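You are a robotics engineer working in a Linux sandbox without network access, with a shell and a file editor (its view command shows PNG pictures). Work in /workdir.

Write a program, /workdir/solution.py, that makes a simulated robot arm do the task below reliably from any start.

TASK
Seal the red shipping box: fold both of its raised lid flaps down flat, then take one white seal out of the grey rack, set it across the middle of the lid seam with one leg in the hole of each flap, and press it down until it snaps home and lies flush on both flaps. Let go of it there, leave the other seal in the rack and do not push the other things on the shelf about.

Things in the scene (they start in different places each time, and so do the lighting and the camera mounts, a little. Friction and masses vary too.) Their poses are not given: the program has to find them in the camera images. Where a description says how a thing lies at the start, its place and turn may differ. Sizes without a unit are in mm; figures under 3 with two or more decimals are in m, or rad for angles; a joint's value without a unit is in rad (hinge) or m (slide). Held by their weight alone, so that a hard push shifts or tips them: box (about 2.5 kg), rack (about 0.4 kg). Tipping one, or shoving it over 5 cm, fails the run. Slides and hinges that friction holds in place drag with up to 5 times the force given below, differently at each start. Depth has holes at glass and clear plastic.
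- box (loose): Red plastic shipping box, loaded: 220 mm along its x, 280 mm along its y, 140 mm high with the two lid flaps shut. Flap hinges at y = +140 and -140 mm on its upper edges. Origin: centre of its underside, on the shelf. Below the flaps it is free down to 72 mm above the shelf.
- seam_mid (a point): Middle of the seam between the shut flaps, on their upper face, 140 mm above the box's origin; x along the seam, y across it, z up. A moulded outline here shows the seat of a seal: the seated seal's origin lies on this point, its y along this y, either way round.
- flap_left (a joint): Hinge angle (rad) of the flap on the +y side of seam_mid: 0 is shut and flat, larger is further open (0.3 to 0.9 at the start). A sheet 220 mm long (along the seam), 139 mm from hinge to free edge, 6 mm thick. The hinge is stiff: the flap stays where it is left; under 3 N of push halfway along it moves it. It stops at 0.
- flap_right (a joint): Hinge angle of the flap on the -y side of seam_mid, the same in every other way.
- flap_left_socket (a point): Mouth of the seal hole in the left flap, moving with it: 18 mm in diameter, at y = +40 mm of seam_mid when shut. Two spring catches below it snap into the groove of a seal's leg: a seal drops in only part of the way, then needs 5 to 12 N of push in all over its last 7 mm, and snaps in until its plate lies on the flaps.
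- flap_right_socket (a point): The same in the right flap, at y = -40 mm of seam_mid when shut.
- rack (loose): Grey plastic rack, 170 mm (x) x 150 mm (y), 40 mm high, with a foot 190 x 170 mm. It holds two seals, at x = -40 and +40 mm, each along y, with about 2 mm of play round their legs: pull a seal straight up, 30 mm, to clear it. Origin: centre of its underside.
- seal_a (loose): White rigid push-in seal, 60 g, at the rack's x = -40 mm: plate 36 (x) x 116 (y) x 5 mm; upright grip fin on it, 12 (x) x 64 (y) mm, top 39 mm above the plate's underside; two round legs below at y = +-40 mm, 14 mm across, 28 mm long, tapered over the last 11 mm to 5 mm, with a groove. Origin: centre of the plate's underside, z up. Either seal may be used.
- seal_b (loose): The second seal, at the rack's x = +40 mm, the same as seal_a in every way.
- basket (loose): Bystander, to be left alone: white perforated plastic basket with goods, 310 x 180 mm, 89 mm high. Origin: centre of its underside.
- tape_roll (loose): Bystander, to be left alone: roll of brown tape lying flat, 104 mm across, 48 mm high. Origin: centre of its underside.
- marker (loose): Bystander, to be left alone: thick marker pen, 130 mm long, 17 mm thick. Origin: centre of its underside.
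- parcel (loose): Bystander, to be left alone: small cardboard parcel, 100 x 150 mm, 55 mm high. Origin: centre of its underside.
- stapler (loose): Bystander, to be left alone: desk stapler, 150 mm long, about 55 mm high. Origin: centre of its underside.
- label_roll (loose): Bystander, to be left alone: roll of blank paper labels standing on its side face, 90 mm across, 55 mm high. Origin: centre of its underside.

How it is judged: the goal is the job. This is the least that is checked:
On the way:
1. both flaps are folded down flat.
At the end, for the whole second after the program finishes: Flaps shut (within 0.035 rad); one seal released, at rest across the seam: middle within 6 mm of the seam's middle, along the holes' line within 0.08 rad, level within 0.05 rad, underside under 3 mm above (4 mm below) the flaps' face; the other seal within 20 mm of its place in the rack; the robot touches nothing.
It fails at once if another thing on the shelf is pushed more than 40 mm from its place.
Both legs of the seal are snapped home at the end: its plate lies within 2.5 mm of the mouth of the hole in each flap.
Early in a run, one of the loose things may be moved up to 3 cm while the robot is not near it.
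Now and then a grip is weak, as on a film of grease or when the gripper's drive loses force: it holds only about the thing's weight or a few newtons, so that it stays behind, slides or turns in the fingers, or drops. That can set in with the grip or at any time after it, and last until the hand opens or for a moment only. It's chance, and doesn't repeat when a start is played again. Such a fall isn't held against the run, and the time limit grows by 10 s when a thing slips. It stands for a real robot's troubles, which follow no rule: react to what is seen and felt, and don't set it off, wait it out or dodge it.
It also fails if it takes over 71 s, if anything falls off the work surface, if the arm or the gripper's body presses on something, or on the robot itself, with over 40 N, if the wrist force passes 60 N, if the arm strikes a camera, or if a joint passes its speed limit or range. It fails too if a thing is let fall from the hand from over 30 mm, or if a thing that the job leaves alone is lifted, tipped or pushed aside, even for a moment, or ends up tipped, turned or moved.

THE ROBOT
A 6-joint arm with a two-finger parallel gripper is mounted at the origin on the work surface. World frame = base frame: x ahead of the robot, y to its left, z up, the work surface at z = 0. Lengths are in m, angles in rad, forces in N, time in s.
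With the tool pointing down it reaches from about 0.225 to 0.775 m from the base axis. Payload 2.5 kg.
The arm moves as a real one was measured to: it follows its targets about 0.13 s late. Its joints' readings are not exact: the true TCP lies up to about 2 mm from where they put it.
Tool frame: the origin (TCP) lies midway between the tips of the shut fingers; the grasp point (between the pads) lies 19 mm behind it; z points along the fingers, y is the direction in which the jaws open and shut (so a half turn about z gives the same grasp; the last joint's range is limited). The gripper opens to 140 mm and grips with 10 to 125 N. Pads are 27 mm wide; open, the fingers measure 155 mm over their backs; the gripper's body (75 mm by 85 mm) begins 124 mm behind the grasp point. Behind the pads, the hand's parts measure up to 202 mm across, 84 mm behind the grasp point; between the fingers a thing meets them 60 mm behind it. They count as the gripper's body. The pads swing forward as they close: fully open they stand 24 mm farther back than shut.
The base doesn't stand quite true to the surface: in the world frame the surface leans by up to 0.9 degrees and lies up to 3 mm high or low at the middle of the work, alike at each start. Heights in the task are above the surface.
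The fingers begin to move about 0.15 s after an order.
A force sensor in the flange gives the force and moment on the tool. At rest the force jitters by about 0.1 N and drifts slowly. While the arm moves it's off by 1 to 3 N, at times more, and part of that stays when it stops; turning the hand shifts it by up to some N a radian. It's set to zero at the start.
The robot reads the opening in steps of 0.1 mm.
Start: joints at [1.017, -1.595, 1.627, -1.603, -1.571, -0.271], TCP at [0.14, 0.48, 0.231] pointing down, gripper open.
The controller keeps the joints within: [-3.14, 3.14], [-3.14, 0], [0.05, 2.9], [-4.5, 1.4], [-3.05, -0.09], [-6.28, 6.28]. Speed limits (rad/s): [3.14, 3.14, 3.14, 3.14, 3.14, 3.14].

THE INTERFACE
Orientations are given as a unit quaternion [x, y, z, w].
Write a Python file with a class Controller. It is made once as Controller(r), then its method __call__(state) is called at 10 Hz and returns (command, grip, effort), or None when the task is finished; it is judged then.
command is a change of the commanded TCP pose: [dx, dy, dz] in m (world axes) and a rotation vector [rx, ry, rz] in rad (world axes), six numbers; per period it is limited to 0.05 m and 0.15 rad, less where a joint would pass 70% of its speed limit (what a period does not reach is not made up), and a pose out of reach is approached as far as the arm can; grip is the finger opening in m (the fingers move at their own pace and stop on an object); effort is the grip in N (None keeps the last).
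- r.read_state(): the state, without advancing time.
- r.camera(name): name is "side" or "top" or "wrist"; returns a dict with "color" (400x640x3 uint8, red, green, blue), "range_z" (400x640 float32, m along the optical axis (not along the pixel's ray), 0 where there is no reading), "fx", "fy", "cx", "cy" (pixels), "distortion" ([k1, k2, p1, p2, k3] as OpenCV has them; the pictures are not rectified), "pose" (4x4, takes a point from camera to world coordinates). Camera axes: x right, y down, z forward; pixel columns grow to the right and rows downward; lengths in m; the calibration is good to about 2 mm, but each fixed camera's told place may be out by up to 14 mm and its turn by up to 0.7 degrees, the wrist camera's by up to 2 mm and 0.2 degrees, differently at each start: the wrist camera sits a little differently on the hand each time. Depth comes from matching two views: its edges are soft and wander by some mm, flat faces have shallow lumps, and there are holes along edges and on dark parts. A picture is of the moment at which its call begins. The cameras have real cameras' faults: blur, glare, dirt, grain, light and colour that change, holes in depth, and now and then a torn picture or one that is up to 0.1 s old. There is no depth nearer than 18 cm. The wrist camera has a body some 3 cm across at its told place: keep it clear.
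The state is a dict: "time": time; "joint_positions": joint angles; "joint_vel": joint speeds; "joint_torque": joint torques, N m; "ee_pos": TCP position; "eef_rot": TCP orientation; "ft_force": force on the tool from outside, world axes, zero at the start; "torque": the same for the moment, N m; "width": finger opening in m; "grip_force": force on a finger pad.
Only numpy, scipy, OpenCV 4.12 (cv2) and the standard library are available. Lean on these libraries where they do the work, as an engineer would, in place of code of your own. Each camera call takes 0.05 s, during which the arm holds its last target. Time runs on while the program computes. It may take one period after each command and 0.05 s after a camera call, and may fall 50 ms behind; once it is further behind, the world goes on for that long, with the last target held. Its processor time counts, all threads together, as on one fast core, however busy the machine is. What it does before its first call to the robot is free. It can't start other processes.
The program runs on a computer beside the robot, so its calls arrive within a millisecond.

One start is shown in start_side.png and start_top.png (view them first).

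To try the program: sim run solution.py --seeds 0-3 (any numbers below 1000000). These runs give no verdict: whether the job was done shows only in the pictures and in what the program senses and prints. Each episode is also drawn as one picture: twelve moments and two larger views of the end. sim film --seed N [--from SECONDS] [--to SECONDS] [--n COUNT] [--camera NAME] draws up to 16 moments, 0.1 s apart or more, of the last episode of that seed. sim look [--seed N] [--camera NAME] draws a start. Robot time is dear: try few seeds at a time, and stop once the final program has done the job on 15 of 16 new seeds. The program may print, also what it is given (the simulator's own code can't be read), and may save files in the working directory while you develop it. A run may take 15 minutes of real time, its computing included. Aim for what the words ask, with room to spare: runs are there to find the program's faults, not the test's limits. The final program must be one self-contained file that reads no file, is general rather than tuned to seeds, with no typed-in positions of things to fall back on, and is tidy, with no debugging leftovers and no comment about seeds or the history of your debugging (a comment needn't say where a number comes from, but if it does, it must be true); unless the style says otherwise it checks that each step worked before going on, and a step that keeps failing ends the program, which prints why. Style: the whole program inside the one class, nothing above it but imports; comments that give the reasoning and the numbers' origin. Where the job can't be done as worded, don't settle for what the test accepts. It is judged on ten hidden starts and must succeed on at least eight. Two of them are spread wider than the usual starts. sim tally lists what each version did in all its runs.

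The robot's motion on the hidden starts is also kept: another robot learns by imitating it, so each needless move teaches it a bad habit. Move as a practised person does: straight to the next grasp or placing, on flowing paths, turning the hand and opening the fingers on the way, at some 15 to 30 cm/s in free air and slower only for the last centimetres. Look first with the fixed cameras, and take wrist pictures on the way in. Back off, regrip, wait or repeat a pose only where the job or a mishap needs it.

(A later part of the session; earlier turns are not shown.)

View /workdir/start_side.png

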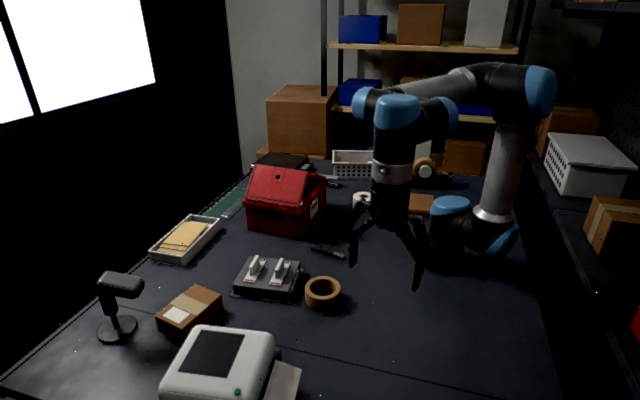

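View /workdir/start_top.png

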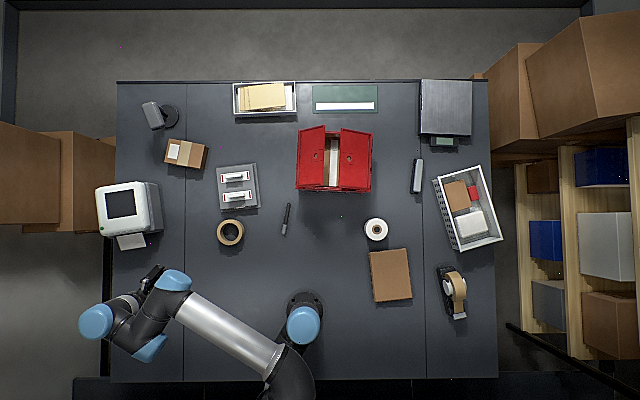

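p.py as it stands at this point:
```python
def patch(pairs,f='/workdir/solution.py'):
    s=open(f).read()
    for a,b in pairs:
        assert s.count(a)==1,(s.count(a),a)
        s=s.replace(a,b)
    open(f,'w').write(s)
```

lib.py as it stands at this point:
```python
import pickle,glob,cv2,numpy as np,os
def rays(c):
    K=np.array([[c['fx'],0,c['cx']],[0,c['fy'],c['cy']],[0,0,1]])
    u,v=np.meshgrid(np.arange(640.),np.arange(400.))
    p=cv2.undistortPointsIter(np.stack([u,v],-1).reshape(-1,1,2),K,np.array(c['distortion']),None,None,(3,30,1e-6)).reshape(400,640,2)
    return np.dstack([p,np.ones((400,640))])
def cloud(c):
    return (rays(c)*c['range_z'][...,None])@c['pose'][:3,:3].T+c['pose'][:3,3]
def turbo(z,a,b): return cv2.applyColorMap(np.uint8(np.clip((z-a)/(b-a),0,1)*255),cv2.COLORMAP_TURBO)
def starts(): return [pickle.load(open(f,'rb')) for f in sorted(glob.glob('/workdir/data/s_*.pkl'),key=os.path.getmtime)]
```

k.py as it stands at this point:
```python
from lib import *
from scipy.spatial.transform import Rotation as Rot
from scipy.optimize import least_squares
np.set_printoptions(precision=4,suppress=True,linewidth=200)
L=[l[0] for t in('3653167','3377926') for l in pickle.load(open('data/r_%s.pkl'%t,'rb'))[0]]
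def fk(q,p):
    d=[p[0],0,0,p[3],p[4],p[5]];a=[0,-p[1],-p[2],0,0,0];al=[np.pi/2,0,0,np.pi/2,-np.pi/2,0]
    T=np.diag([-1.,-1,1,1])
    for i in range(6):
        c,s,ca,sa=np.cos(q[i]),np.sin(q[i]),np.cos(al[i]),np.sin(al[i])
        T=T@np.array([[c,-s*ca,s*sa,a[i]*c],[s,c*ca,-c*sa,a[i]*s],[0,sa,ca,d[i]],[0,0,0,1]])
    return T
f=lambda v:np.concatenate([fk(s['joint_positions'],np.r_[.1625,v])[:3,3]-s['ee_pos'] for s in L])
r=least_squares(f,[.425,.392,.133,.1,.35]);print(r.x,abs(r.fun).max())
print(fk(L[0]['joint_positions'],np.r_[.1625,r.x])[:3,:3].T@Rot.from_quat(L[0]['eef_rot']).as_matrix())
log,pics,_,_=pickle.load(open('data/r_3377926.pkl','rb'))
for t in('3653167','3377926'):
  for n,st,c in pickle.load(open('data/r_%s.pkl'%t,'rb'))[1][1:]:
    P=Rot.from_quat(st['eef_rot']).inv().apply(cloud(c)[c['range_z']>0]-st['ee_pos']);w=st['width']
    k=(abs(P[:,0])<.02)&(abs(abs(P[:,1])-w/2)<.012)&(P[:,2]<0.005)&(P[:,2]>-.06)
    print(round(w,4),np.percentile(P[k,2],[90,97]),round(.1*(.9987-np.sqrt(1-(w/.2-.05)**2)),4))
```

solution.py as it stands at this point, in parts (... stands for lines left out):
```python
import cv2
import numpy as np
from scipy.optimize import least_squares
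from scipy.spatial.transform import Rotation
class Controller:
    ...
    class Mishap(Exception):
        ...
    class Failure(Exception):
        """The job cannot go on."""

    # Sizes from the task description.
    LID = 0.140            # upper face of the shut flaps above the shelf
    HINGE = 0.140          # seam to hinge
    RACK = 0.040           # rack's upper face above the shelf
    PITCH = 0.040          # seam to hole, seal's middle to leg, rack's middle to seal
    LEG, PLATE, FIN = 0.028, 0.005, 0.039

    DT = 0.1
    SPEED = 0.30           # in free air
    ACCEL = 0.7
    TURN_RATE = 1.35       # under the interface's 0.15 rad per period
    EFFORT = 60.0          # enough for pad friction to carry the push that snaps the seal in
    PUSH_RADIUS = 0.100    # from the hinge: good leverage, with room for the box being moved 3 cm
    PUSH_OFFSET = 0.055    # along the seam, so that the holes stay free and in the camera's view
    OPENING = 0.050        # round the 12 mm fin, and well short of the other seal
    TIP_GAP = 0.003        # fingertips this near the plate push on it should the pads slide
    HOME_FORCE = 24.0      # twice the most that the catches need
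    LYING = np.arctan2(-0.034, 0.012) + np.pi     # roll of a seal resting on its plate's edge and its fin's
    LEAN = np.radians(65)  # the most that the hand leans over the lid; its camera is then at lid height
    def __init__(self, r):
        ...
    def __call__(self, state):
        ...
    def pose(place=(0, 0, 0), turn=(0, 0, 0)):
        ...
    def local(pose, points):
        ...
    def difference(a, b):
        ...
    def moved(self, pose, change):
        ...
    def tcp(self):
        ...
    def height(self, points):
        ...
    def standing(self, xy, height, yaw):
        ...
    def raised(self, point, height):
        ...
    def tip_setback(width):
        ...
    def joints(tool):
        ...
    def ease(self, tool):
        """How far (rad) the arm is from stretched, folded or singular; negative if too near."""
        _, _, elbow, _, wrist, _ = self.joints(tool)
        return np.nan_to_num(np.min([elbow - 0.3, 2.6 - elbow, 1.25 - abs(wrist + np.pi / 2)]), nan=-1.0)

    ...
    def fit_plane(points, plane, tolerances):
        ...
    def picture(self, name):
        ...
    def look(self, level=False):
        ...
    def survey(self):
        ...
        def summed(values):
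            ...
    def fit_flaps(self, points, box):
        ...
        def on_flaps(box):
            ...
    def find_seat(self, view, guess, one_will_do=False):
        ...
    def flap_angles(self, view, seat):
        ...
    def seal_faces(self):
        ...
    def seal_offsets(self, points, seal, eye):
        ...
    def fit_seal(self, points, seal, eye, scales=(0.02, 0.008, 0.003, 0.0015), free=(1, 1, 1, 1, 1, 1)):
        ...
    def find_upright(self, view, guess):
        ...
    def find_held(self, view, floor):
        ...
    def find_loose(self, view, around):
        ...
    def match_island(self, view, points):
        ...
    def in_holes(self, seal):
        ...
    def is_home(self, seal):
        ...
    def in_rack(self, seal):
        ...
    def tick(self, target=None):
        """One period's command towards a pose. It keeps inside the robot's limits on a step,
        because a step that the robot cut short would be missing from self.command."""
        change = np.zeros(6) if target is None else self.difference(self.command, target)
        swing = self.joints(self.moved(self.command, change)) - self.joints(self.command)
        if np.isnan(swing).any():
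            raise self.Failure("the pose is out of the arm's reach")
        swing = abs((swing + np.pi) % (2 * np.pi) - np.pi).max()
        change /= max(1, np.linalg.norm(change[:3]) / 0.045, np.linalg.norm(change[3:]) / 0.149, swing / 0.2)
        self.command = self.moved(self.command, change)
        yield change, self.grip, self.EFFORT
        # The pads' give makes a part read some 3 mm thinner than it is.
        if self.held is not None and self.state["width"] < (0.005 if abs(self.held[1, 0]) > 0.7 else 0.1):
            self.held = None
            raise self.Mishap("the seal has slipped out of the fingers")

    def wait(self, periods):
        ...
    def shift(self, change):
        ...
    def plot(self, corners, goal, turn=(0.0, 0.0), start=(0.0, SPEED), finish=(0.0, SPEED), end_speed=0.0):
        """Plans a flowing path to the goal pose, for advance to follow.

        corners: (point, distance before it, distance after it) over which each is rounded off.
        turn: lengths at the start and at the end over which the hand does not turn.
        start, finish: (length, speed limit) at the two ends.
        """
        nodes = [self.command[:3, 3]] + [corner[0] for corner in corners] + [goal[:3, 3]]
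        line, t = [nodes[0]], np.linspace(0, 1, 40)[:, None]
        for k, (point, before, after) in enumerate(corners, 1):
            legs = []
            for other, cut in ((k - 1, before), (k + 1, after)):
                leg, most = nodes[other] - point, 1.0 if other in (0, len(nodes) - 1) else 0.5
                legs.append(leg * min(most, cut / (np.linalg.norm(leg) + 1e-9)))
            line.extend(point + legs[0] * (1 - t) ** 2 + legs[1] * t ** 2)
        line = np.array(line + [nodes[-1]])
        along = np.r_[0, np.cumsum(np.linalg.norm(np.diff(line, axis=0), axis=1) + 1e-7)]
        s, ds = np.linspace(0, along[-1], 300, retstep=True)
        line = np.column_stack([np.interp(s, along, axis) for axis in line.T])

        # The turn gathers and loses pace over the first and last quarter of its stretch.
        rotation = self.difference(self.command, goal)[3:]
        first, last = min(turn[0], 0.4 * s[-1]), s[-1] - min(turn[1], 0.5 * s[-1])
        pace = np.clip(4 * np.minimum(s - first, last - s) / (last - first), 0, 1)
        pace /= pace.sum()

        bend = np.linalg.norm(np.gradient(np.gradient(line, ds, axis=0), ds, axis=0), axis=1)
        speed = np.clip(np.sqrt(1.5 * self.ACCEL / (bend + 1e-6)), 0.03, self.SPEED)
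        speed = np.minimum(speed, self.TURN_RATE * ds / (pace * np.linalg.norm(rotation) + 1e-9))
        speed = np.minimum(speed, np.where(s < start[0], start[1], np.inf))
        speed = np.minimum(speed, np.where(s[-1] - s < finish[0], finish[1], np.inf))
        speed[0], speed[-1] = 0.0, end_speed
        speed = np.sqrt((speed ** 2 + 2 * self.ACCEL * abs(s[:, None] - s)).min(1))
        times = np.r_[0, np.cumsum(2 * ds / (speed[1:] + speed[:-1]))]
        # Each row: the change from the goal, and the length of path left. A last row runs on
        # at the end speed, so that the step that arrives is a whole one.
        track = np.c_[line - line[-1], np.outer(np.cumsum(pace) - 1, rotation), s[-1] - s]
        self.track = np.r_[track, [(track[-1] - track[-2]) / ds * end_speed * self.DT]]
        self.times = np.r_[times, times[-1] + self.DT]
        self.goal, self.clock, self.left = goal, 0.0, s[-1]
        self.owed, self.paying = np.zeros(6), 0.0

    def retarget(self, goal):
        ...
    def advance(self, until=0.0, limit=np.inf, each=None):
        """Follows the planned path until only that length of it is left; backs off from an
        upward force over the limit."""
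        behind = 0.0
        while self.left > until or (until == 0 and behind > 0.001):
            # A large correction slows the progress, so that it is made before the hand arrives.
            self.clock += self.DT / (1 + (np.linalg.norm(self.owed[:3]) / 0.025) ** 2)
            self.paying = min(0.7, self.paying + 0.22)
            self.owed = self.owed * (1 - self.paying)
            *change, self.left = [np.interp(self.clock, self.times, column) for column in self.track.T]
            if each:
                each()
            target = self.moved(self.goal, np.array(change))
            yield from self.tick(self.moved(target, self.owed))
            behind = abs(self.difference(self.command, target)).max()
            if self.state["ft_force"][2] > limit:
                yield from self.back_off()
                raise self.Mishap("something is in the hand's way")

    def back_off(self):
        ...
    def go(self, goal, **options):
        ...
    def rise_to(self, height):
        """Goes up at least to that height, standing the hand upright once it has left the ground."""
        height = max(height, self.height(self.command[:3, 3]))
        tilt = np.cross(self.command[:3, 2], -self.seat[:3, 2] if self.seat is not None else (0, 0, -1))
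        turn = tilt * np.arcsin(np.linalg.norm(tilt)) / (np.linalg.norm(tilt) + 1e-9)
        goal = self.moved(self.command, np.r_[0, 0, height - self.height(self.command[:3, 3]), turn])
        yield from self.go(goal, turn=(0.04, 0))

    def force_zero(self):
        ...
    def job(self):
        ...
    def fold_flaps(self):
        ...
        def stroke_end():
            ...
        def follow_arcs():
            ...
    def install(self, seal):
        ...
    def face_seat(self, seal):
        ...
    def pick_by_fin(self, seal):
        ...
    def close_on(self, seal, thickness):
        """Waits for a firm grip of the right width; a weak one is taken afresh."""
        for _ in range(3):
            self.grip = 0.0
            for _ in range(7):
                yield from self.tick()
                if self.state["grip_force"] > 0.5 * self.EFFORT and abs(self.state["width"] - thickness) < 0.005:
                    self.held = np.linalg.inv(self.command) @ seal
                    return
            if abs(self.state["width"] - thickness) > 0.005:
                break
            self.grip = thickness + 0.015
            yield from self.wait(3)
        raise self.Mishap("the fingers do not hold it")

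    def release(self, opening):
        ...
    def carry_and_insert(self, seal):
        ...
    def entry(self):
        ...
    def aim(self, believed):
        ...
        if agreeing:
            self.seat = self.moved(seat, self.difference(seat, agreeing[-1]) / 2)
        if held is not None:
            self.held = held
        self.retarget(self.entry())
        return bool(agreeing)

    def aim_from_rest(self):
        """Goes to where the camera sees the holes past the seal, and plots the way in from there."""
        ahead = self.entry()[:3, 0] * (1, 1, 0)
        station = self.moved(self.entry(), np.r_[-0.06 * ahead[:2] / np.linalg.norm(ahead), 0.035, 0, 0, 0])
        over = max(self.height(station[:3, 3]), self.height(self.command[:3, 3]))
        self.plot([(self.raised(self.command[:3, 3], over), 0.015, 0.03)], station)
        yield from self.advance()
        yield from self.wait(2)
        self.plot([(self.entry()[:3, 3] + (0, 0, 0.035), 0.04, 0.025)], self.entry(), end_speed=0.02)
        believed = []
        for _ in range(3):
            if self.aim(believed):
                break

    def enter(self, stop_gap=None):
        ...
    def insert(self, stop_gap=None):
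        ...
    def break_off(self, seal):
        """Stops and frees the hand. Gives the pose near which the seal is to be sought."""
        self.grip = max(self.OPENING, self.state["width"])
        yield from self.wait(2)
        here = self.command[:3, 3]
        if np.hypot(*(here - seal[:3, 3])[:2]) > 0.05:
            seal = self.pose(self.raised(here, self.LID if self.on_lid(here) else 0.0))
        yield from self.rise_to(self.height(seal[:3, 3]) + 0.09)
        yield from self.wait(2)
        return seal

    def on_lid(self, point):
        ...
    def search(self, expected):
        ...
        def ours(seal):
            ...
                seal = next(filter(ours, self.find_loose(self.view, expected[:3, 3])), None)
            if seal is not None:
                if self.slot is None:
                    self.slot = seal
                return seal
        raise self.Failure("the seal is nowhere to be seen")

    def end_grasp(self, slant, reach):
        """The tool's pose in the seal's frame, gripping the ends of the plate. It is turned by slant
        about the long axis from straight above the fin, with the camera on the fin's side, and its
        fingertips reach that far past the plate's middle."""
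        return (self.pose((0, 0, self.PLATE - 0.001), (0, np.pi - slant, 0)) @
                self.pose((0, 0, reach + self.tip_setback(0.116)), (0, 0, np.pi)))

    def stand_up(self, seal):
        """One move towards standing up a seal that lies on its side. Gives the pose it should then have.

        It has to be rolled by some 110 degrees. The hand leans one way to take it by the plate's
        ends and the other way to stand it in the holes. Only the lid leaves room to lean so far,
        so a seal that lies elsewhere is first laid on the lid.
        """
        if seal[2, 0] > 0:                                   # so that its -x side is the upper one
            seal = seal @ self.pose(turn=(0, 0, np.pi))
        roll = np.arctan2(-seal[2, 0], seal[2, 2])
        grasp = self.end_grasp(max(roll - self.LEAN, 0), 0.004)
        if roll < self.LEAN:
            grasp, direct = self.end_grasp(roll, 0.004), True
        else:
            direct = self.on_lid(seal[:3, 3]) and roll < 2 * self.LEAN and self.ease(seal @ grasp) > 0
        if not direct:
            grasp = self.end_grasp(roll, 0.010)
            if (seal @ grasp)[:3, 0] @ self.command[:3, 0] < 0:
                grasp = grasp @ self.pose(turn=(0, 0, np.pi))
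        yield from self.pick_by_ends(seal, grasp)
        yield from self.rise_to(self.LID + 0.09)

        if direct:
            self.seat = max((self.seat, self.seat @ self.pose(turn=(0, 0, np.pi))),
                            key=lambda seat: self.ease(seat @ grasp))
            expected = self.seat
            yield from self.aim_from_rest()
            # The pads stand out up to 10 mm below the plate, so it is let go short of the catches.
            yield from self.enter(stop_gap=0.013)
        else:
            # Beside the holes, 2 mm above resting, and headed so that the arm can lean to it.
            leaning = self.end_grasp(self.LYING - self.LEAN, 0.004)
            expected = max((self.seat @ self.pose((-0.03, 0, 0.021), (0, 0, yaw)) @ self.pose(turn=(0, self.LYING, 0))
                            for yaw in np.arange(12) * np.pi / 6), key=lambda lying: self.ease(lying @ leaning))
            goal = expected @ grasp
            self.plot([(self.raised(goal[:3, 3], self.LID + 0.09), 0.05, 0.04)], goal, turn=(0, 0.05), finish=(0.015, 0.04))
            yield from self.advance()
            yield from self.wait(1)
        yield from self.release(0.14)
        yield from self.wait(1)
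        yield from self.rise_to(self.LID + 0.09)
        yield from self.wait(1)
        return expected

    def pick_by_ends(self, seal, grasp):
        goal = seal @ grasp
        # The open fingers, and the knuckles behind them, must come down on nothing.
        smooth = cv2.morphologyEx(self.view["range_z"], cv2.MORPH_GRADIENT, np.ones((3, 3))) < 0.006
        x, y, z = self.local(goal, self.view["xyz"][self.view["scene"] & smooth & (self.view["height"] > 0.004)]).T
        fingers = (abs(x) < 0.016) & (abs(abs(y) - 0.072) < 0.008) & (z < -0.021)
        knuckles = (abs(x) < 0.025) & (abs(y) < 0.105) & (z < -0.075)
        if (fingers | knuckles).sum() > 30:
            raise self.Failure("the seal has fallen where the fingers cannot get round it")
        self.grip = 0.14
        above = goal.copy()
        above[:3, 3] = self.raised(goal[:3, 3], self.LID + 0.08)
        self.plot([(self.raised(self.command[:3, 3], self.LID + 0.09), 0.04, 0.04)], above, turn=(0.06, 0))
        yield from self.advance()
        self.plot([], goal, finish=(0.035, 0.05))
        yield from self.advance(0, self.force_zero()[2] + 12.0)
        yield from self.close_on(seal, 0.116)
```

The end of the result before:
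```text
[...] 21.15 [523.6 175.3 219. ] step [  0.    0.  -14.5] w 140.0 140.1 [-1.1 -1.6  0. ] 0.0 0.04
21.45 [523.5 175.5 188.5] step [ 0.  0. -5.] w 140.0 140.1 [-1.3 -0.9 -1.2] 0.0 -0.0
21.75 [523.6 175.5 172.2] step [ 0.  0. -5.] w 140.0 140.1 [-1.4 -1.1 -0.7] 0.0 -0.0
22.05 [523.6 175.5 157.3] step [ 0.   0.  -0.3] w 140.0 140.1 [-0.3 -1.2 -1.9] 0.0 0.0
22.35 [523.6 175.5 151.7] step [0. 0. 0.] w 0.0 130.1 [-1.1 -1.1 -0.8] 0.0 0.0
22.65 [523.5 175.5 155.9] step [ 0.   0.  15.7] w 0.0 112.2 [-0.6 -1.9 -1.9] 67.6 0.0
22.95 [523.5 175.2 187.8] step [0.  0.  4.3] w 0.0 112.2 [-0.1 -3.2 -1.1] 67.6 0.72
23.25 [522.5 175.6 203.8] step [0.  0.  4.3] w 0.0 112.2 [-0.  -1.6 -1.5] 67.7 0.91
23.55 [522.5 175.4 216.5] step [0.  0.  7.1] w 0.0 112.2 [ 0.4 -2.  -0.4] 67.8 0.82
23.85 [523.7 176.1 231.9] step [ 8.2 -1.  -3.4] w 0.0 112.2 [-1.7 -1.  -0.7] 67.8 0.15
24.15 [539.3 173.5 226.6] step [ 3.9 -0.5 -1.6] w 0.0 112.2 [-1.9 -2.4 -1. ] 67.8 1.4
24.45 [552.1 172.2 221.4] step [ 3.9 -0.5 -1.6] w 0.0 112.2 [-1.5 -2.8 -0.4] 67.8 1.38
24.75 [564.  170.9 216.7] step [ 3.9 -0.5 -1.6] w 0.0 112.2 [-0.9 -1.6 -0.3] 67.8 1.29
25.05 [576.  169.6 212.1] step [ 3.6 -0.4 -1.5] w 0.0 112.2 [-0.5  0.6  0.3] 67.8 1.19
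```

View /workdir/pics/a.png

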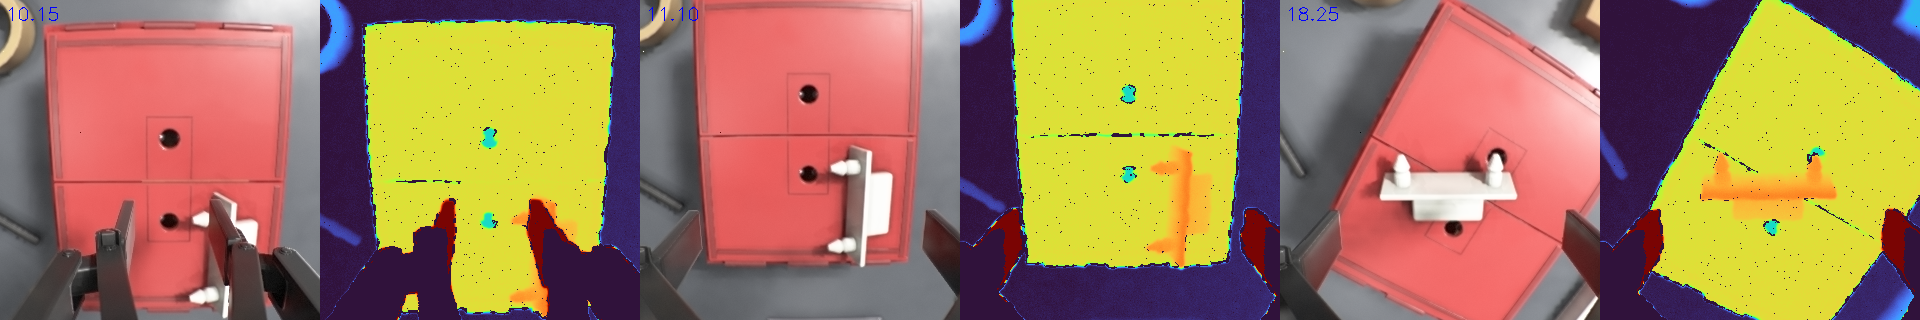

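```bash
cd /workdir; cat > e4.py <<'E'
from p import patch
s=open('solution.py').read()
old=s[s.index('    def end_grasp('):]
new='''    def end_grasp(self, slant, reach):
        """The tool's pose in the seal's frame, gripping the ends of the plate. It is turned by slant
        about the long axis from straight above the fin, with the camera on the fin's side, and its
        fingertips reach that far past the plate's middle."""
        return (self.pose((0, 0, self.PLATE - 0.001), (0, np.pi - slant, 0)) @
                self.pose((0, 0, reach + self.tip_setback(self.LENGTH)), (0, 0, np.pi)))

    def has_room(self, seal, grasp, opening):
        """Whether the arm reaches the grasp, and the last picture shows nothing where the hand would be."""
        view = self.view
        smooth = cv2.morphologyEx(view["range_z"], cv2.MORPH_GRADIENT, np.ones((3, 3))) < 0.008
        points = view["xyz"][view["scene"] & smooth & (view["height"] > 0.004)]
        points = points[np.linalg.norm(points - seal[:3, 3], axis=1) < 0.25]
        points = points[np.linalg.norm(self.seal_offsets(points, seal, view["pose"][:3, 3])[1], axis=1) > 0.006]
        x, y, z = self.local(seal @ grasp, points).T
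        x, y = abs(x), abs(y)
        fingers = (x < 0.016) & (y < opening / 2 + 0.01) & (z < 0.002 - self.tip_setback(opening))
        knuckles = (x < 0.025) & (y < 0.072 + 0.24 * opening) & (z < -0.075)
        body = (x < 0.042) & (y < 0.047) & (z < -0.138)
        return self.ease(seal @ grasp) > 0 and (fingers | knuckles | body).sum() < 20

    def stand_up(self, seal):
        """One move towards standing up a seal that lies on its side. Gives the pose it should then have.

        It has to be rolled by some 110 degrees. The hand leans one way to take it by the plate's
        ends and the other way to stand it in the holes. Only the lid leaves room to lean so far,
        so a seal that lies elsewhere is first laid on the lid.
        """
        half_turn = self.pose(turn=(0, 0, np.pi))
        if seal[2, 0] > 0:                                   # so that its -x side is the upper one
            seal = seal @ half_turn
        roll = np.arctan2(-seal[2, 0], seal[2, 2])
        slant = roll - (self.LEAN if self.on_lid(seal[:3, 3]) else 0.3)
        grasp = self.end_grasp(max(slant, 0.4), 0.004)
        if slant < 0.9 and self.has_room(seal, grasp, 0.14):
            yield from self.pick_up(seal, grasp, self.LENGTH)
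            self.seat = max((self.seat, self.seat @ half_turn), key=lambda seat: self.ease(seat @ grasp))
            yield from self.aim_from_rest()
            # The pads stand out up to 10 mm below the plate, so it is let go short of the catches.
            yield from self.enter(stop_gap=0.013)
            expected, opening = self.seat, 0.14
        else:
            # From above by both ends or, beside a wall, by pinching the 9 mm of plate beyond a leg.
            choices = [(self.end_grasp(roll, 0.010), self.LENGTH)]
            for end in (-1, 1):
                pinch = self.pose((0.004, end * 0.0625, self.PLATE / 2), (0, np.pi / 2, 0))
                choices.append((pinch @ self.pose(turn=(0, 0, np.pi / 2)), self.PLATE))
            for grasp, thickness in choices:
                opening = thickness + 0.024
                if (seal @ grasp)[:3, 0] @ self.command[:3, 0] < 0:
                    grasp = grasp @ half_turn
                if self.has_room(seal, grasp, opening):
                    break
            else:
                raise self.Failure("the seal has fallen where the fingers cannot get at it")
            yield from self.pick_up(seal, grasp, thickness)
            # Beside the holes, 2 mm above resting, and headed so that the arm can lean to it.
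            leaning = self.end_grasp(self.LYING - self.LEAN, 0.004)
            places = [self.seat @ self.pose((0, 0, 0.021), (0, 0, yaw)) @ self.pose(turn=(0, self.LYING, 0))
                      for yaw in np.arange(12) * np.pi / 6]
            expected = max(places, key=lambda place: min(self.ease(place @ leaning), self.ease(place @ grasp)))
            goal = expected @ grasp
            self.plot([(self.raised(goal[:3, 3], self.LID + 0.09), 0.05, 0.04)], goal,
                      turn=(0, 0.05), finish=(0.015, 0.04))
            yield from self.advance()
            yield from self.wait(1)
        yield from self.release(opening)
        yield from self.wait(1)
        yield from self.rise_to(self.LID + 0.09)
        self.grip = 0.14                                     # out of the camera's view
        yield from self.wait(1 if opening > 0.1 else 5)
        return expected

    def pick_up(self, seal, grasp, thickness):
        """Takes up a fallen seal: the hand turns while high, and comes in along its fingers."""
        goal, over = seal @ grasp, self.LID + 0.09
        near = goal[:3, 3] - 0.04 * goal[:3, 2]
        above = goal.copy()
        above[:3, 3] = self.raised(near, over)
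        self.grip = thickness + 0.024
        self.plot([(self.raised(self.command[:3, 3], max(over, self.height(self.command[:3, 3]))), 0.04, 0.04)],
                  above, turn=(0.06, 0))
        yield from self.advance()
        self.plot([(near, 0.02, 0.015)], goal, finish=(0.03, 0.05))
        yield from self.advance(0, self.force_zero()[2] + 12.0)
        yield from self.close_on(seal, thickness)
        yield from self.rise_to(over)
'''
patch([(old,new),
('''    LEG, PLATE, FIN = 0.028, 0.005, 0.039
''','''    LEG, PLATE, FIN = 0.028, 0.005, 0.039     # legs' length, and the plate's and fin's top, from the underside
    LENGTH = 0.116         # of the seal's plate
'''),
('''        # The pads' give makes a part read some 3 mm thinner than it is.
        if self.held is not None and self.state["width"] < (0.005 if abs(self.held[1, 0]) > 0.7 else 0.1):
''','''        if self.held is not None and self.state["width"] < self.held_width / 2:
'''),
('''                    self.held = np.linalg.inv(self.command) @ seal
''','''                    self.held, self.held_width = np.linalg.inv(self.command) @ seal, self.state["width"]
'''),
('''        # The turn gathers and loses pace over the first and last quarter of its stretch.
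        rotation = self.difference(self.command, goal)[3:]
''','''        # The turn is a lean about one fixed axis plus a twist about the fingers, so that the wrist
        # does not swing round. It gathers and loses pace over the outer quarters of its stretch.
        lean = Rotation.align_vectors([goal[:3, 2]], [self.command[:3, 2]])[0]
        twist = (lean.inv() * Rotation.from_matrix(goal[:3, :3] @ self.command[:3, :3].T)).as_rotvec()
        lean = lean.as_rotvec()
'''),
('''        pace /= pace.sum()
''','''        pace /= pace.sum()
        done = np.cumsum(pace)[:, None]
        turned = Rotation.from_rotvec(done * lean) * Rotation.from_rotvec(done * twist)
'''),
("np.linalg.norm(rotation)","np.linalg.norm([lean, twist])"),
("np.outer(np.cumsum(pace) - 1, rotation)","(turned * turned[-1].inv()).as_rotvec()"),
('''        self.grip = max(self.OPENING, self.state["width"])
        yield from self.wait(2)
        here = self.command[:3, 3]
        if np.hypot(*(here - seal[:3, 3])[:2]) > 0.05:
            seal = self.pose(self.raised(here, self.LID if self.on_lid(here) else 0.0))
''','''        self.grip = max(self.OPENING, self.state["width"])
        here = self.command[:3, 3]
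        if np.hypot(*(here - seal[:3, 3])[:2]) > 0.08 and self.height(here) > self.LID:
            seal = self.pose(self.raised(here, self.LID if self.on_lid(here) else 0.0))
            self.grip = 0.14                                 # it has fallen on the way: clear the view
        yield from self.wait(2)
'''),
('''        tilt = np.cross(self.command[:3, 2], -self.seat[:3, 2] if self.seat is not None else (0, 0, -1))
        turn = tilt * np.arcsin(np.linalg.norm(tilt)) / (np.linalg.norm(tilt) + 1e-9)
''','''        turn = Rotation.align_vectors([(*self.shelf[:2], -1)], [self.command[:3, 2]])[0].as_rotvec()
'''),
])
E
python3 e4.py
cat > t4.py <<'E'
from lib import *
import solution,time
np.set_printoptions(precision=3,suppress=True,linewidth=200)
class R:
    def camera(s,n): return dict(s.c)
r=R()
log,pics,seat,shelf=pickle.load(open('data/r_3377926.pkl','rb'))
c=solution.Controller(r);c.shelf=shelf;c.seat=seat;n,st,p=pics[-1];r.c=p;c.state=st;c.mount=np.linalg.inv(p['pose'])@c.tcp();c.command=c.tcp()
c.view=c.look();seal=c.find_loose(c.view,st['ee_pos'])[0]
if seal[2,0]>0: seal=seal@c.pose(turn=(0,0,np.pi))
for end in(-1,1):
    g=c.pose((0.004, end * 0.0625, c.PLATE / 2), (0, np.pi / 2, 0))@c.pose(turn=(0, 0, np.pi / 2));t=time.time();print(g,seal@g,c.has_room(seal,g,.029),time.time()-t)
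E
python3 t4.py
for k in "A a>0.015" "B b<0.16"; do set -- $k; cat solution.py devtail.py drop.txt | sed "s/COND/$2/" > drop$1.py; done
sim run dropA.py --seeds 1-1
```

```text
[[ 0.    -0.     1.     0.004]
 [ 1.     0.     0.    -0.062]
 [-0.     1.     0.     0.003]
 [ 0.     0.     0.     1.   ]] [[-0.359 -0.879  0.314  0.519]
 [-0.934  0.338 -0.119  0.09 ]
 [-0.002 -0.336 -0.942  0.017]
 [ 0.     0.     0.     1.   ]] False 0.0921173095703125
[[ 0.    -0.     1.     0.004]
 [ 1.     0.     0.     0.062]
 [-0.     1.     0.     0.003]
 [ 0.     0.     0.     1.   ]] [[-0.359 -0.879  0.314  0.474]
 [-0.934  0.338 -0.119 -0.027]
 [-0.002 -0.336 -0.942  0.017]
 [ 0.     0.     0.     1.   ]] True 0.03419232368469238
seed 1: ran (24.71 s, 0.21 s of it while the program computed)
  peaks (forces smoothed over 0.04 s; joint_speed as a share of its limit): {'wrist_N': 32.55, 'joint_speed': 0.56}
  printed:
      0.00 box [482.2 275.3 279.1 509.6 424.7]
      1.40 box [493.2 254.4 267.8 539.7 416.9]
      1.95 box [495.2 254.2 271.5 542.1 418.6]
      3.40 seat [ 22.5 -10.1   0.3  -0.    0.    1.7]
      flaps [-1.4 -0.2] touch -1.4 F [9, 10, 28, 28]
      5.45 upright [  9.8 -23.3   0.1  -0.2   0.   36.4]
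      5.80 upright [ -0.7  -0.6  -0.1  -2.2  -0.1 -15.5]
      7.05 held [ 0.  -0.3  0.6 -0.   1.1  0. ]
      DROP 7.6 [ 478.  -228.6  192.1]
    looking for the seal: the seal has slipped out of the fingers
      8.60 upright None
      8.60 loose [(array([444.4,   7. ,  21.2]), np.float64(109.0), array([-99.9,   3.9,  -0.9])), (array([ 557.6, -244.3,   45.4]), np.float64(0.0), array([  3.2, -99.9,  -0.1]))]
      16.16 loose [(array([514.7, 244.2, 161.6]), np.float64(108.0), array([-70. , -71.4,  -0.9]))]
    giving up: the pose is out of the arm's reach
    tag 3377926 t 23.41
seed 1 drawn, picture: /workdir/pics/film_18_1.png
1 run
```

```bash
cd /workdir; cat > t5.py <<'E'
from lib import *
import solution,sys
np.set_printoptions(precision=2,suppress=True,linewidth=200)
log,pics,seat,shelf=pickle.load(open('data/r_%s.pkl'%sys.argv[1],'rb'))
c=solution.Controller(None)
for st,T,g in log[::3]:
    if st['time']>float(sys.argv[2]): print('%.1f'%st['time'],T[:3,3]*100,T[:3,2],st['joint_positions'],c.joints(T)[:5],st['ft_force'],round(st['width'],3))
E
python3 t5.py 3377926 16
```

```text
16.2 [52.09 23.91 23.42] [ 0.01 -0.   -1.  ] [ 0.2  -1.43  1.45 -1.6  -1.57 -2.17] [ 0.2  -1.43  1.44 -1.6  -1.57] [ 1.52  3.54 -0.17] 0.14
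16.6 [52.44 23.52 23.42] [-0.07  0.08 -0.99] [ 0.18 -1.42  1.43 -1.58 -1.56 -2.24] [ 0.13 -1.39  1.38 -1.51 -1.49] [ 1.27  4.01 -0.31] 0.14
16.9 [52.51 23.45 23.42] [-0.16  0.17 -0.97] [ 0.12 -1.37  1.36 -1.48 -1.46 -2.67] [ 0.07 -1.33  1.31 -1.39 -1.39] [ 1.73  4.28 -0.49] 0.14
17.2 [52.57 23.38 23.42] [-0.26  0.26 -0.93] [ 0.05 -1.31  1.29 -1.36 -1.36 -3.13] [ 0.01 -1.26  1.23 -1.27 -1.3 ] [-0.08  6.47 -0.79] 0.14
17.5 [52.63 23.31 23.42] [-0.35  0.35 -0.87] [ 0.   -1.24  1.21 -1.24 -1.28 -3.59] [-0.03 -1.19  1.16 -1.14 -1.22] [-0.14  5.4  -0.39] 0.14
17.8 [52.7  23.24 23.43] [-0.43  0.43 -0.79] [-0.05 -1.17  1.13 -1.11 -1.21 -4.05] [-0.07 -1.11  1.08 -1.01 -1.16] [-1.36  5.25  1.18] 0.14
18.1 [52.76 23.17 23.43] [-0.51  0.5  -0.7 ] [-0.08 -1.09  1.05 -0.97 -1.15 -4.52] [-0.11 -1.02  1.   -0.87 -1.11] [-1.04  4.73  1.89] 0.14
18.4 [52.82 23.1  23.43] [-0.57  0.57 -0.59] [-0.12 -1.    0.97 -0.83 -1.1  -4.98] [-0.14 -0.93  0.91 -0.73 -1.07] [-1.58  2.36  1.77] 0.14
18.7 [52.9  23.02 23.43] [-0.62  0.62 -0.48] [-0.14 -0.91  0.89 -0.69 -1.06 -5.45] [-0.16 -0.84  0.83 -0.59 -1.03] [-2.82  0.1   1.52] 0.14
19.0 [53.   22.91 23.08] [-0.64  0.64 -0.42] [-0.16 -0.82  0.81 -0.55 -1.03 -5.9 ] [-0.17 -0.79  0.8  -0.53 -1.02] [-3.3  -0.01  0.03] 0.14
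19.3 [52.97 22.94 18.22] [-0.64  0.64 -0.42] [-0.17 -0.79  0.83 -0.55 -1.02 -6.  ] [-0.17 -0.78  0.91 -0.64 -1.02] [-2.15 -0.49  1.41] 0.14
19.6 [51.95 23.95 16.18] [-0.64  0.64 -0.42] [-0.16 -0.79  0.94 -0.67 -1.02 -6.  ] [-0.15 -0.8   1.   -0.72 -1.01] [-3.24 -0.31 -0.3 ] 0.14
19.9 [50.98 24.9  15.54] [-0.64  0.64 -0.42] [-0.15 -0.81  1.01 -0.73 -1.01 -5.99] [-0.14 -0.83  1.06 -0.75 -1.  ] [-2.42 -0.13  0.43] 0.14
20.2 [50.42 25.46 15.18] [-0.64  0.64 -0.42] [-0.14 -0.83  1.07 -0.76 -1.   -5.99] [-0.14 -0.84  1.09 -0.77 -1.  ] [-3.11  0.29  0.73] 0.14
20.5 [50.42 25.46 15.18] [-0.64  0.64 -0.42] [-0.14 -0.84  1.09 -0.77 -1.   -5.99] [-0.14 -0.84  1.09 -0.77 -1.  ] [-2.49  0.26 -0.17] 0.13
20.8 [50.42 25.46 18.16] [-0.64  0.64 -0.42] [-0.14 -0.84  1.08 -0.77 -1.   -5.99] [-0.14 -0.86  1.04 -0.71 -1.  ] [-3.15 -0.74 -1.36] 0.112
21.1 [50.42 25.46 20.18] [-0.5  0.5 -0.7] [-0.13 -0.91  1.06 -0.77 -1.01 -5.93] [-0.08 -1.08  1.17 -1.   -1.09] [-2.17 -0.18 -1.32] 0.112
21.4 [50.42 25.46 21.49] [-0.26  0.27 -0.93] [-0.05 -1.15  1.22 -1.1  -1.14 -5.68] [ 0.05 -1.3   1.33 -1.34 -1.29] [-3.42 -0.14  0.42] 0.112
21.7 [50.42 25.46 23.1 ] [ 0.01  0.01 -1.  ] [ 0.1  -1.35  1.38 -1.43 -1.36 -5.43] [ 0.23 -1.44  1.47 -1.6  -1.57] [-5.15  1.92  1.21] 0.112
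22.0 [51.28 25.49 22.85] [-0.03 -0.01 -1.  ] [ 0.23 -1.44  1.46 -1.6  -1.56 -5.28] [ 0.23 -1.39  1.4  -1.55 -1.58] [-6.17  3.09 -0.87] 0.112
22.3 [52.15 25.52 22.31] [-0.17 -0.05 -0.98] [ 0.23 -1.35  1.35 -1.49 -1.58 -5.03] [ 0.23 -1.25  1.21 -1.36 -1.58] [-4.49  3.09 -1.05] 0.112
22.6 [52.91 25.54 21.83] [-0.29 -0.09 -0.95] [ 0.23 -1.21  1.16 -1.31 -1.58 -4.65] [ 0.23 -1.1   1.01 -1.17 -1.59] [-4.18  4.75  0.4 ] 0.112
22.9 [53.68 25.57 21.35] [-0.41 -0.12 -0.9 ] [ 0.23 -1.06  0.95 -1.12 -1.59 -4.27] [ 0.23 -0.94  0.78 -0.97 -1.59] [-2.71  6.25 -0.18] 0.112
23.2 [54.44 25.59 20.88] [-0.53 -0.15 -0.84] [ 0.23 -0.88  0.7  -0.9  -1.59 -3.88] [ 0.23 -0.73  0.47 -0.72 -1.6 ] [-0.8   6.64 -0.7 ] 0.112
```

```bash
cd /workdir; cat > e5.py <<'E'
from p import patch
patch([
('''        lean = lean.as_rotvec()
''','''        lean = lean.as_rotvec()
        spin = twist @ self.command[:3, 2]
        spin += (self.joints(goal)[5] - self.joints(self.command)[5] - spin + np.pi) % (2 * np.pi) - np.pi
        if abs(self.state["joint_positions"][5] + spin) > 5.6:     # the last joint ends at 6.28: go the other way
            twist -= np.sign(spin) * 2 * np.pi * self.command[:3, 2]
'''),
('''        done = np.cumsum(pace)[:, None]
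        turned = Rotation.from_rotvec(done * lean) * Rotation.from_rotvec(done * twist)
''',''),
('''        # Each row: the change from the goal, and the length of path left. A last row runs on
        # at the end speed, so that the step that arrives is a whole one.
''','''        # Each row: the offset from the goal, the share of the turn left and the length of path left.
        # A last row runs on at the end speed, so that the step that arrives is a whole one.
'''),
("(turned * turned[-1].inv()).as_rotvec()","1 - np.cumsum(pace)"),
('''        self.goal, self.clock, self.left = goal, 0.0, s[-1]
''','''        self.goal, self.clock, self.left = goal, 0.0, s[-1]
        self.lean, self.twist = lean, twist @ self.command[:3, :3]
'''),
('''            *change, self.left = [''','''            *offset, unturned, self.left = ['''),
('''            target = self.moved(self.goal, np.array(change))
''','''            target = self.moved(self.goal @ self.pose(turn=-unturned * self.twist), np.r_[offset, -unturned * self.lean])
'''),
("2.6 - elbow","2.7 - elbow"),
('''    def aim_from_rest(self):
        """Goes to where the camera sees the holes past the seal, and plots the way in from there."""
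        ahead = self.entry()[:3, 0] * (1, 1, 0)
        station = self.moved(self.entry(), np.r_[-0.06 * ahead[:2] / np.linalg.norm(ahead), 0.035, 0, 0, 0])
''','''    def aim_from_rest(self):
        """Goes to where the camera sees the holes past the seal, and plots the way in from there."""
        # Held by the fin, one hole shows ahead of the plate; held by the ends, both show behind it.
        ahead = self.entry()[:2, 0] / np.hypot(*self.entry()[:2, 0])
        offset = -0.06 if self.held_width < self.LENGTH / 2 else 0.015
        station = self.moved(self.entry(), np.r_[offset * ahead, 0.035, 0, 0, 0])
'''),
('''key=lambda seat: self.ease(seat @ grasp))''','''key=lambda seat: min(
                self.ease(seat @ self.pose((0, 0, gap)) @ grasp) for gap in (0.0, 0.08)))'''),
])
E
python3 e5.py
for k in "A a>0.015" "B b<0.16"; do set -- $k; cat solution.py devtail.py drop.txt | sed "s/COND/$2/" > drop$1.py; done
sim run dropA.py --seeds 1-1 & sim run dropB.py --seeds 6-6; wait
```

```text
seed 1: ran (31.3 s, 0.25 s of it while the program computed)
  peaks (forces smoothed over 0.04 s; joint_speed as a share of its limit): {'wrist_N': 32.57, 'joint_speed': 0.64}
  printed:
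      0.00 box [482.2 275.3 279.1 509.6 424.7]
      1.40 box [493.2 254.4 267.8 539.7 416.9]
      1.95 box [495.2 254.2 271.5 542.1 418.6]
      3.40 seat [ 22.5 -10.1   0.3  -0.    0.    1.7]
      flaps [-1.4 -0.2] touch -1.4 F [9, 10, 28, 28]
      5.45 upright [  9.8 -23.3   0.1  -0.2   0.   36.4]
      5.80 upright [ -0.7  -0.6  -0.1  -2.2  -0.1 -15.5]
      7.05 held [ 0.  -0.3  0.6 -0.   1.1  0. ]
      DROP 7.6 [ 478.  -228.6  192.1]
    looking for the seal: the seal has slipped out of the fingers
      8.60 upright None
      8.60 loose [(array([445.1,   8.4,  21.1]), np.float64(109.0), array([-100. ,    0.2,   -0.9])), (array([ 557.6, -244.3,   45.4]), np.float64(0.0), array([  3.2, -99.9,  -0.1]))]
      16.15 loose [(array([515.2, 244.5, 161.6]), np.float64(108.0), array([-69.9, -71.5,  -0.9]))]
      23.29 held [  1.3  -0.5   0.6   0.  -16.8   0. ]
      23.29 seat [-2.6 -1.4 -0.  -0.   0.   2.3]
      23.29 held [ 0.1 -0.6  0.  -0.   3.7 -0. ]
      23.29 seat [-2.6 -1.2 -0.   0.  -0.  -2.9]
      23.79 held [-0.   0.7  0.  -0.   4.6 -0. ]
      insert True Fz [-1  0  0  0  0 -1 -1  0] side [0 1 1 1 0 1 0 0]
      26.24 upright None
      26.24 loose [(array([513.6, 243.5, 151.5]), np.float64(7.0), array([ 27.8, -96.1,   1. ]))]
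      insert True Fz [ 1  3  7  8  5 17 28] side [0 1 1 1 1 3 8]
      29.95 upright [ 5.2  1.8 -0.4 -1.3 -0.3  5.4]
    done: the flaps are shut and the seal lies flush
    tag 3377926 t 29.95
seed 1 drawn, picture: /workdir/pics/film_19_1.png
1 run
seed 6: ran (35.36 s, 0.31 s of it while the program computed)
  peaks (forces smoothed over 0.04 s; joint_speed as a share of its limit): {'wrist_N': 31.7, 'joint_speed': 0.64}
  printed:
      0.00 box [ 527.2 -119.1  -68.9  420.2  801.2]
      2.40 box [ 529.1 -114.7  -75.8  434.7  825.2]
      2.85 box [ 553.4 -118.   -73.4  439.2  819.3]
      4.40 seat [ 1.4  0.7  0.  -0.   0.   3.4]
      flaps [-1.2 -1.7] touch 0.3 F [5, 5, 16, 15]
      6.05 upright [  9.5   7.8   0.4   4.1   0.9 -20.9]
      6.30 upright [-1.3 -0.8 -0.1 -3.6 -0.8 37.6]
      7.65 held [-0.2  1.4 -0.7  0.   0.9  0. ]
      DROP 8.9 [515.6  23.7 211.7]
      9.00 held [-0.5  1.4 -0.8 -0.  -2.3 -0. ]
      9.00 seat [-0.4  1.5 -0.  -0.1  0.   5.3]
    looking for the seal: the seal has slipped out of the fingers
      10.35 upright None
      10.35 loose [(array([580.5, -41. , 162.6]), np.float64(108.0), array([ 5.4, 99.9, -0.4]))]
      17.80 loose [(array([ 553.4, -117.1,  162.3]), np.float64(109.0), array([-99.7,   7.2,  -1.5]))]
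      25.30 held [ 1.6  1.1  1.2 -0.   4.2  0. ]
      25.30 seat [-3.4 -0.7 -0.   0.1 -0.  -5.2]
      25.30 held [ 0.1  1.1  0.  -0.   0.8  0. ]
      25.30 seat [-3.5 -0.6 -0.   0.1 -0.  -8. ]
      25.80 held [ 0.1 -1.4  0.1 -0.   5.   0. ]
      insert True Fz [-1 -1 -1 -1 -1  0 -1  0] side [0 1 1 1 0 0 0 1]
      28.25 upright None
      28.25 loose [(array([ 550. , -115.1,  152.8]), np.float64(8.0), array([ 7.6, 99.7, -0.2]))]
      insert True Fz [ 2  5  9  9  9 27] side [0 1 2 2 3 8]
      31.86 upright [ 1.7  1.8  2.4 -2.4  0.2 -7.7]
      insert True Fz [-1  3 15 26] side [3 3 4 8]
      34.01 upright [ 4.9  2.1  0.7  0.6 -0.1 -6.6]
    done: the flaps are shut and the seal lies flush
    tag 3755440 t 34.01
seed 6 drawn, picture: /workdir/pics/film_20_6.png
1 run
```

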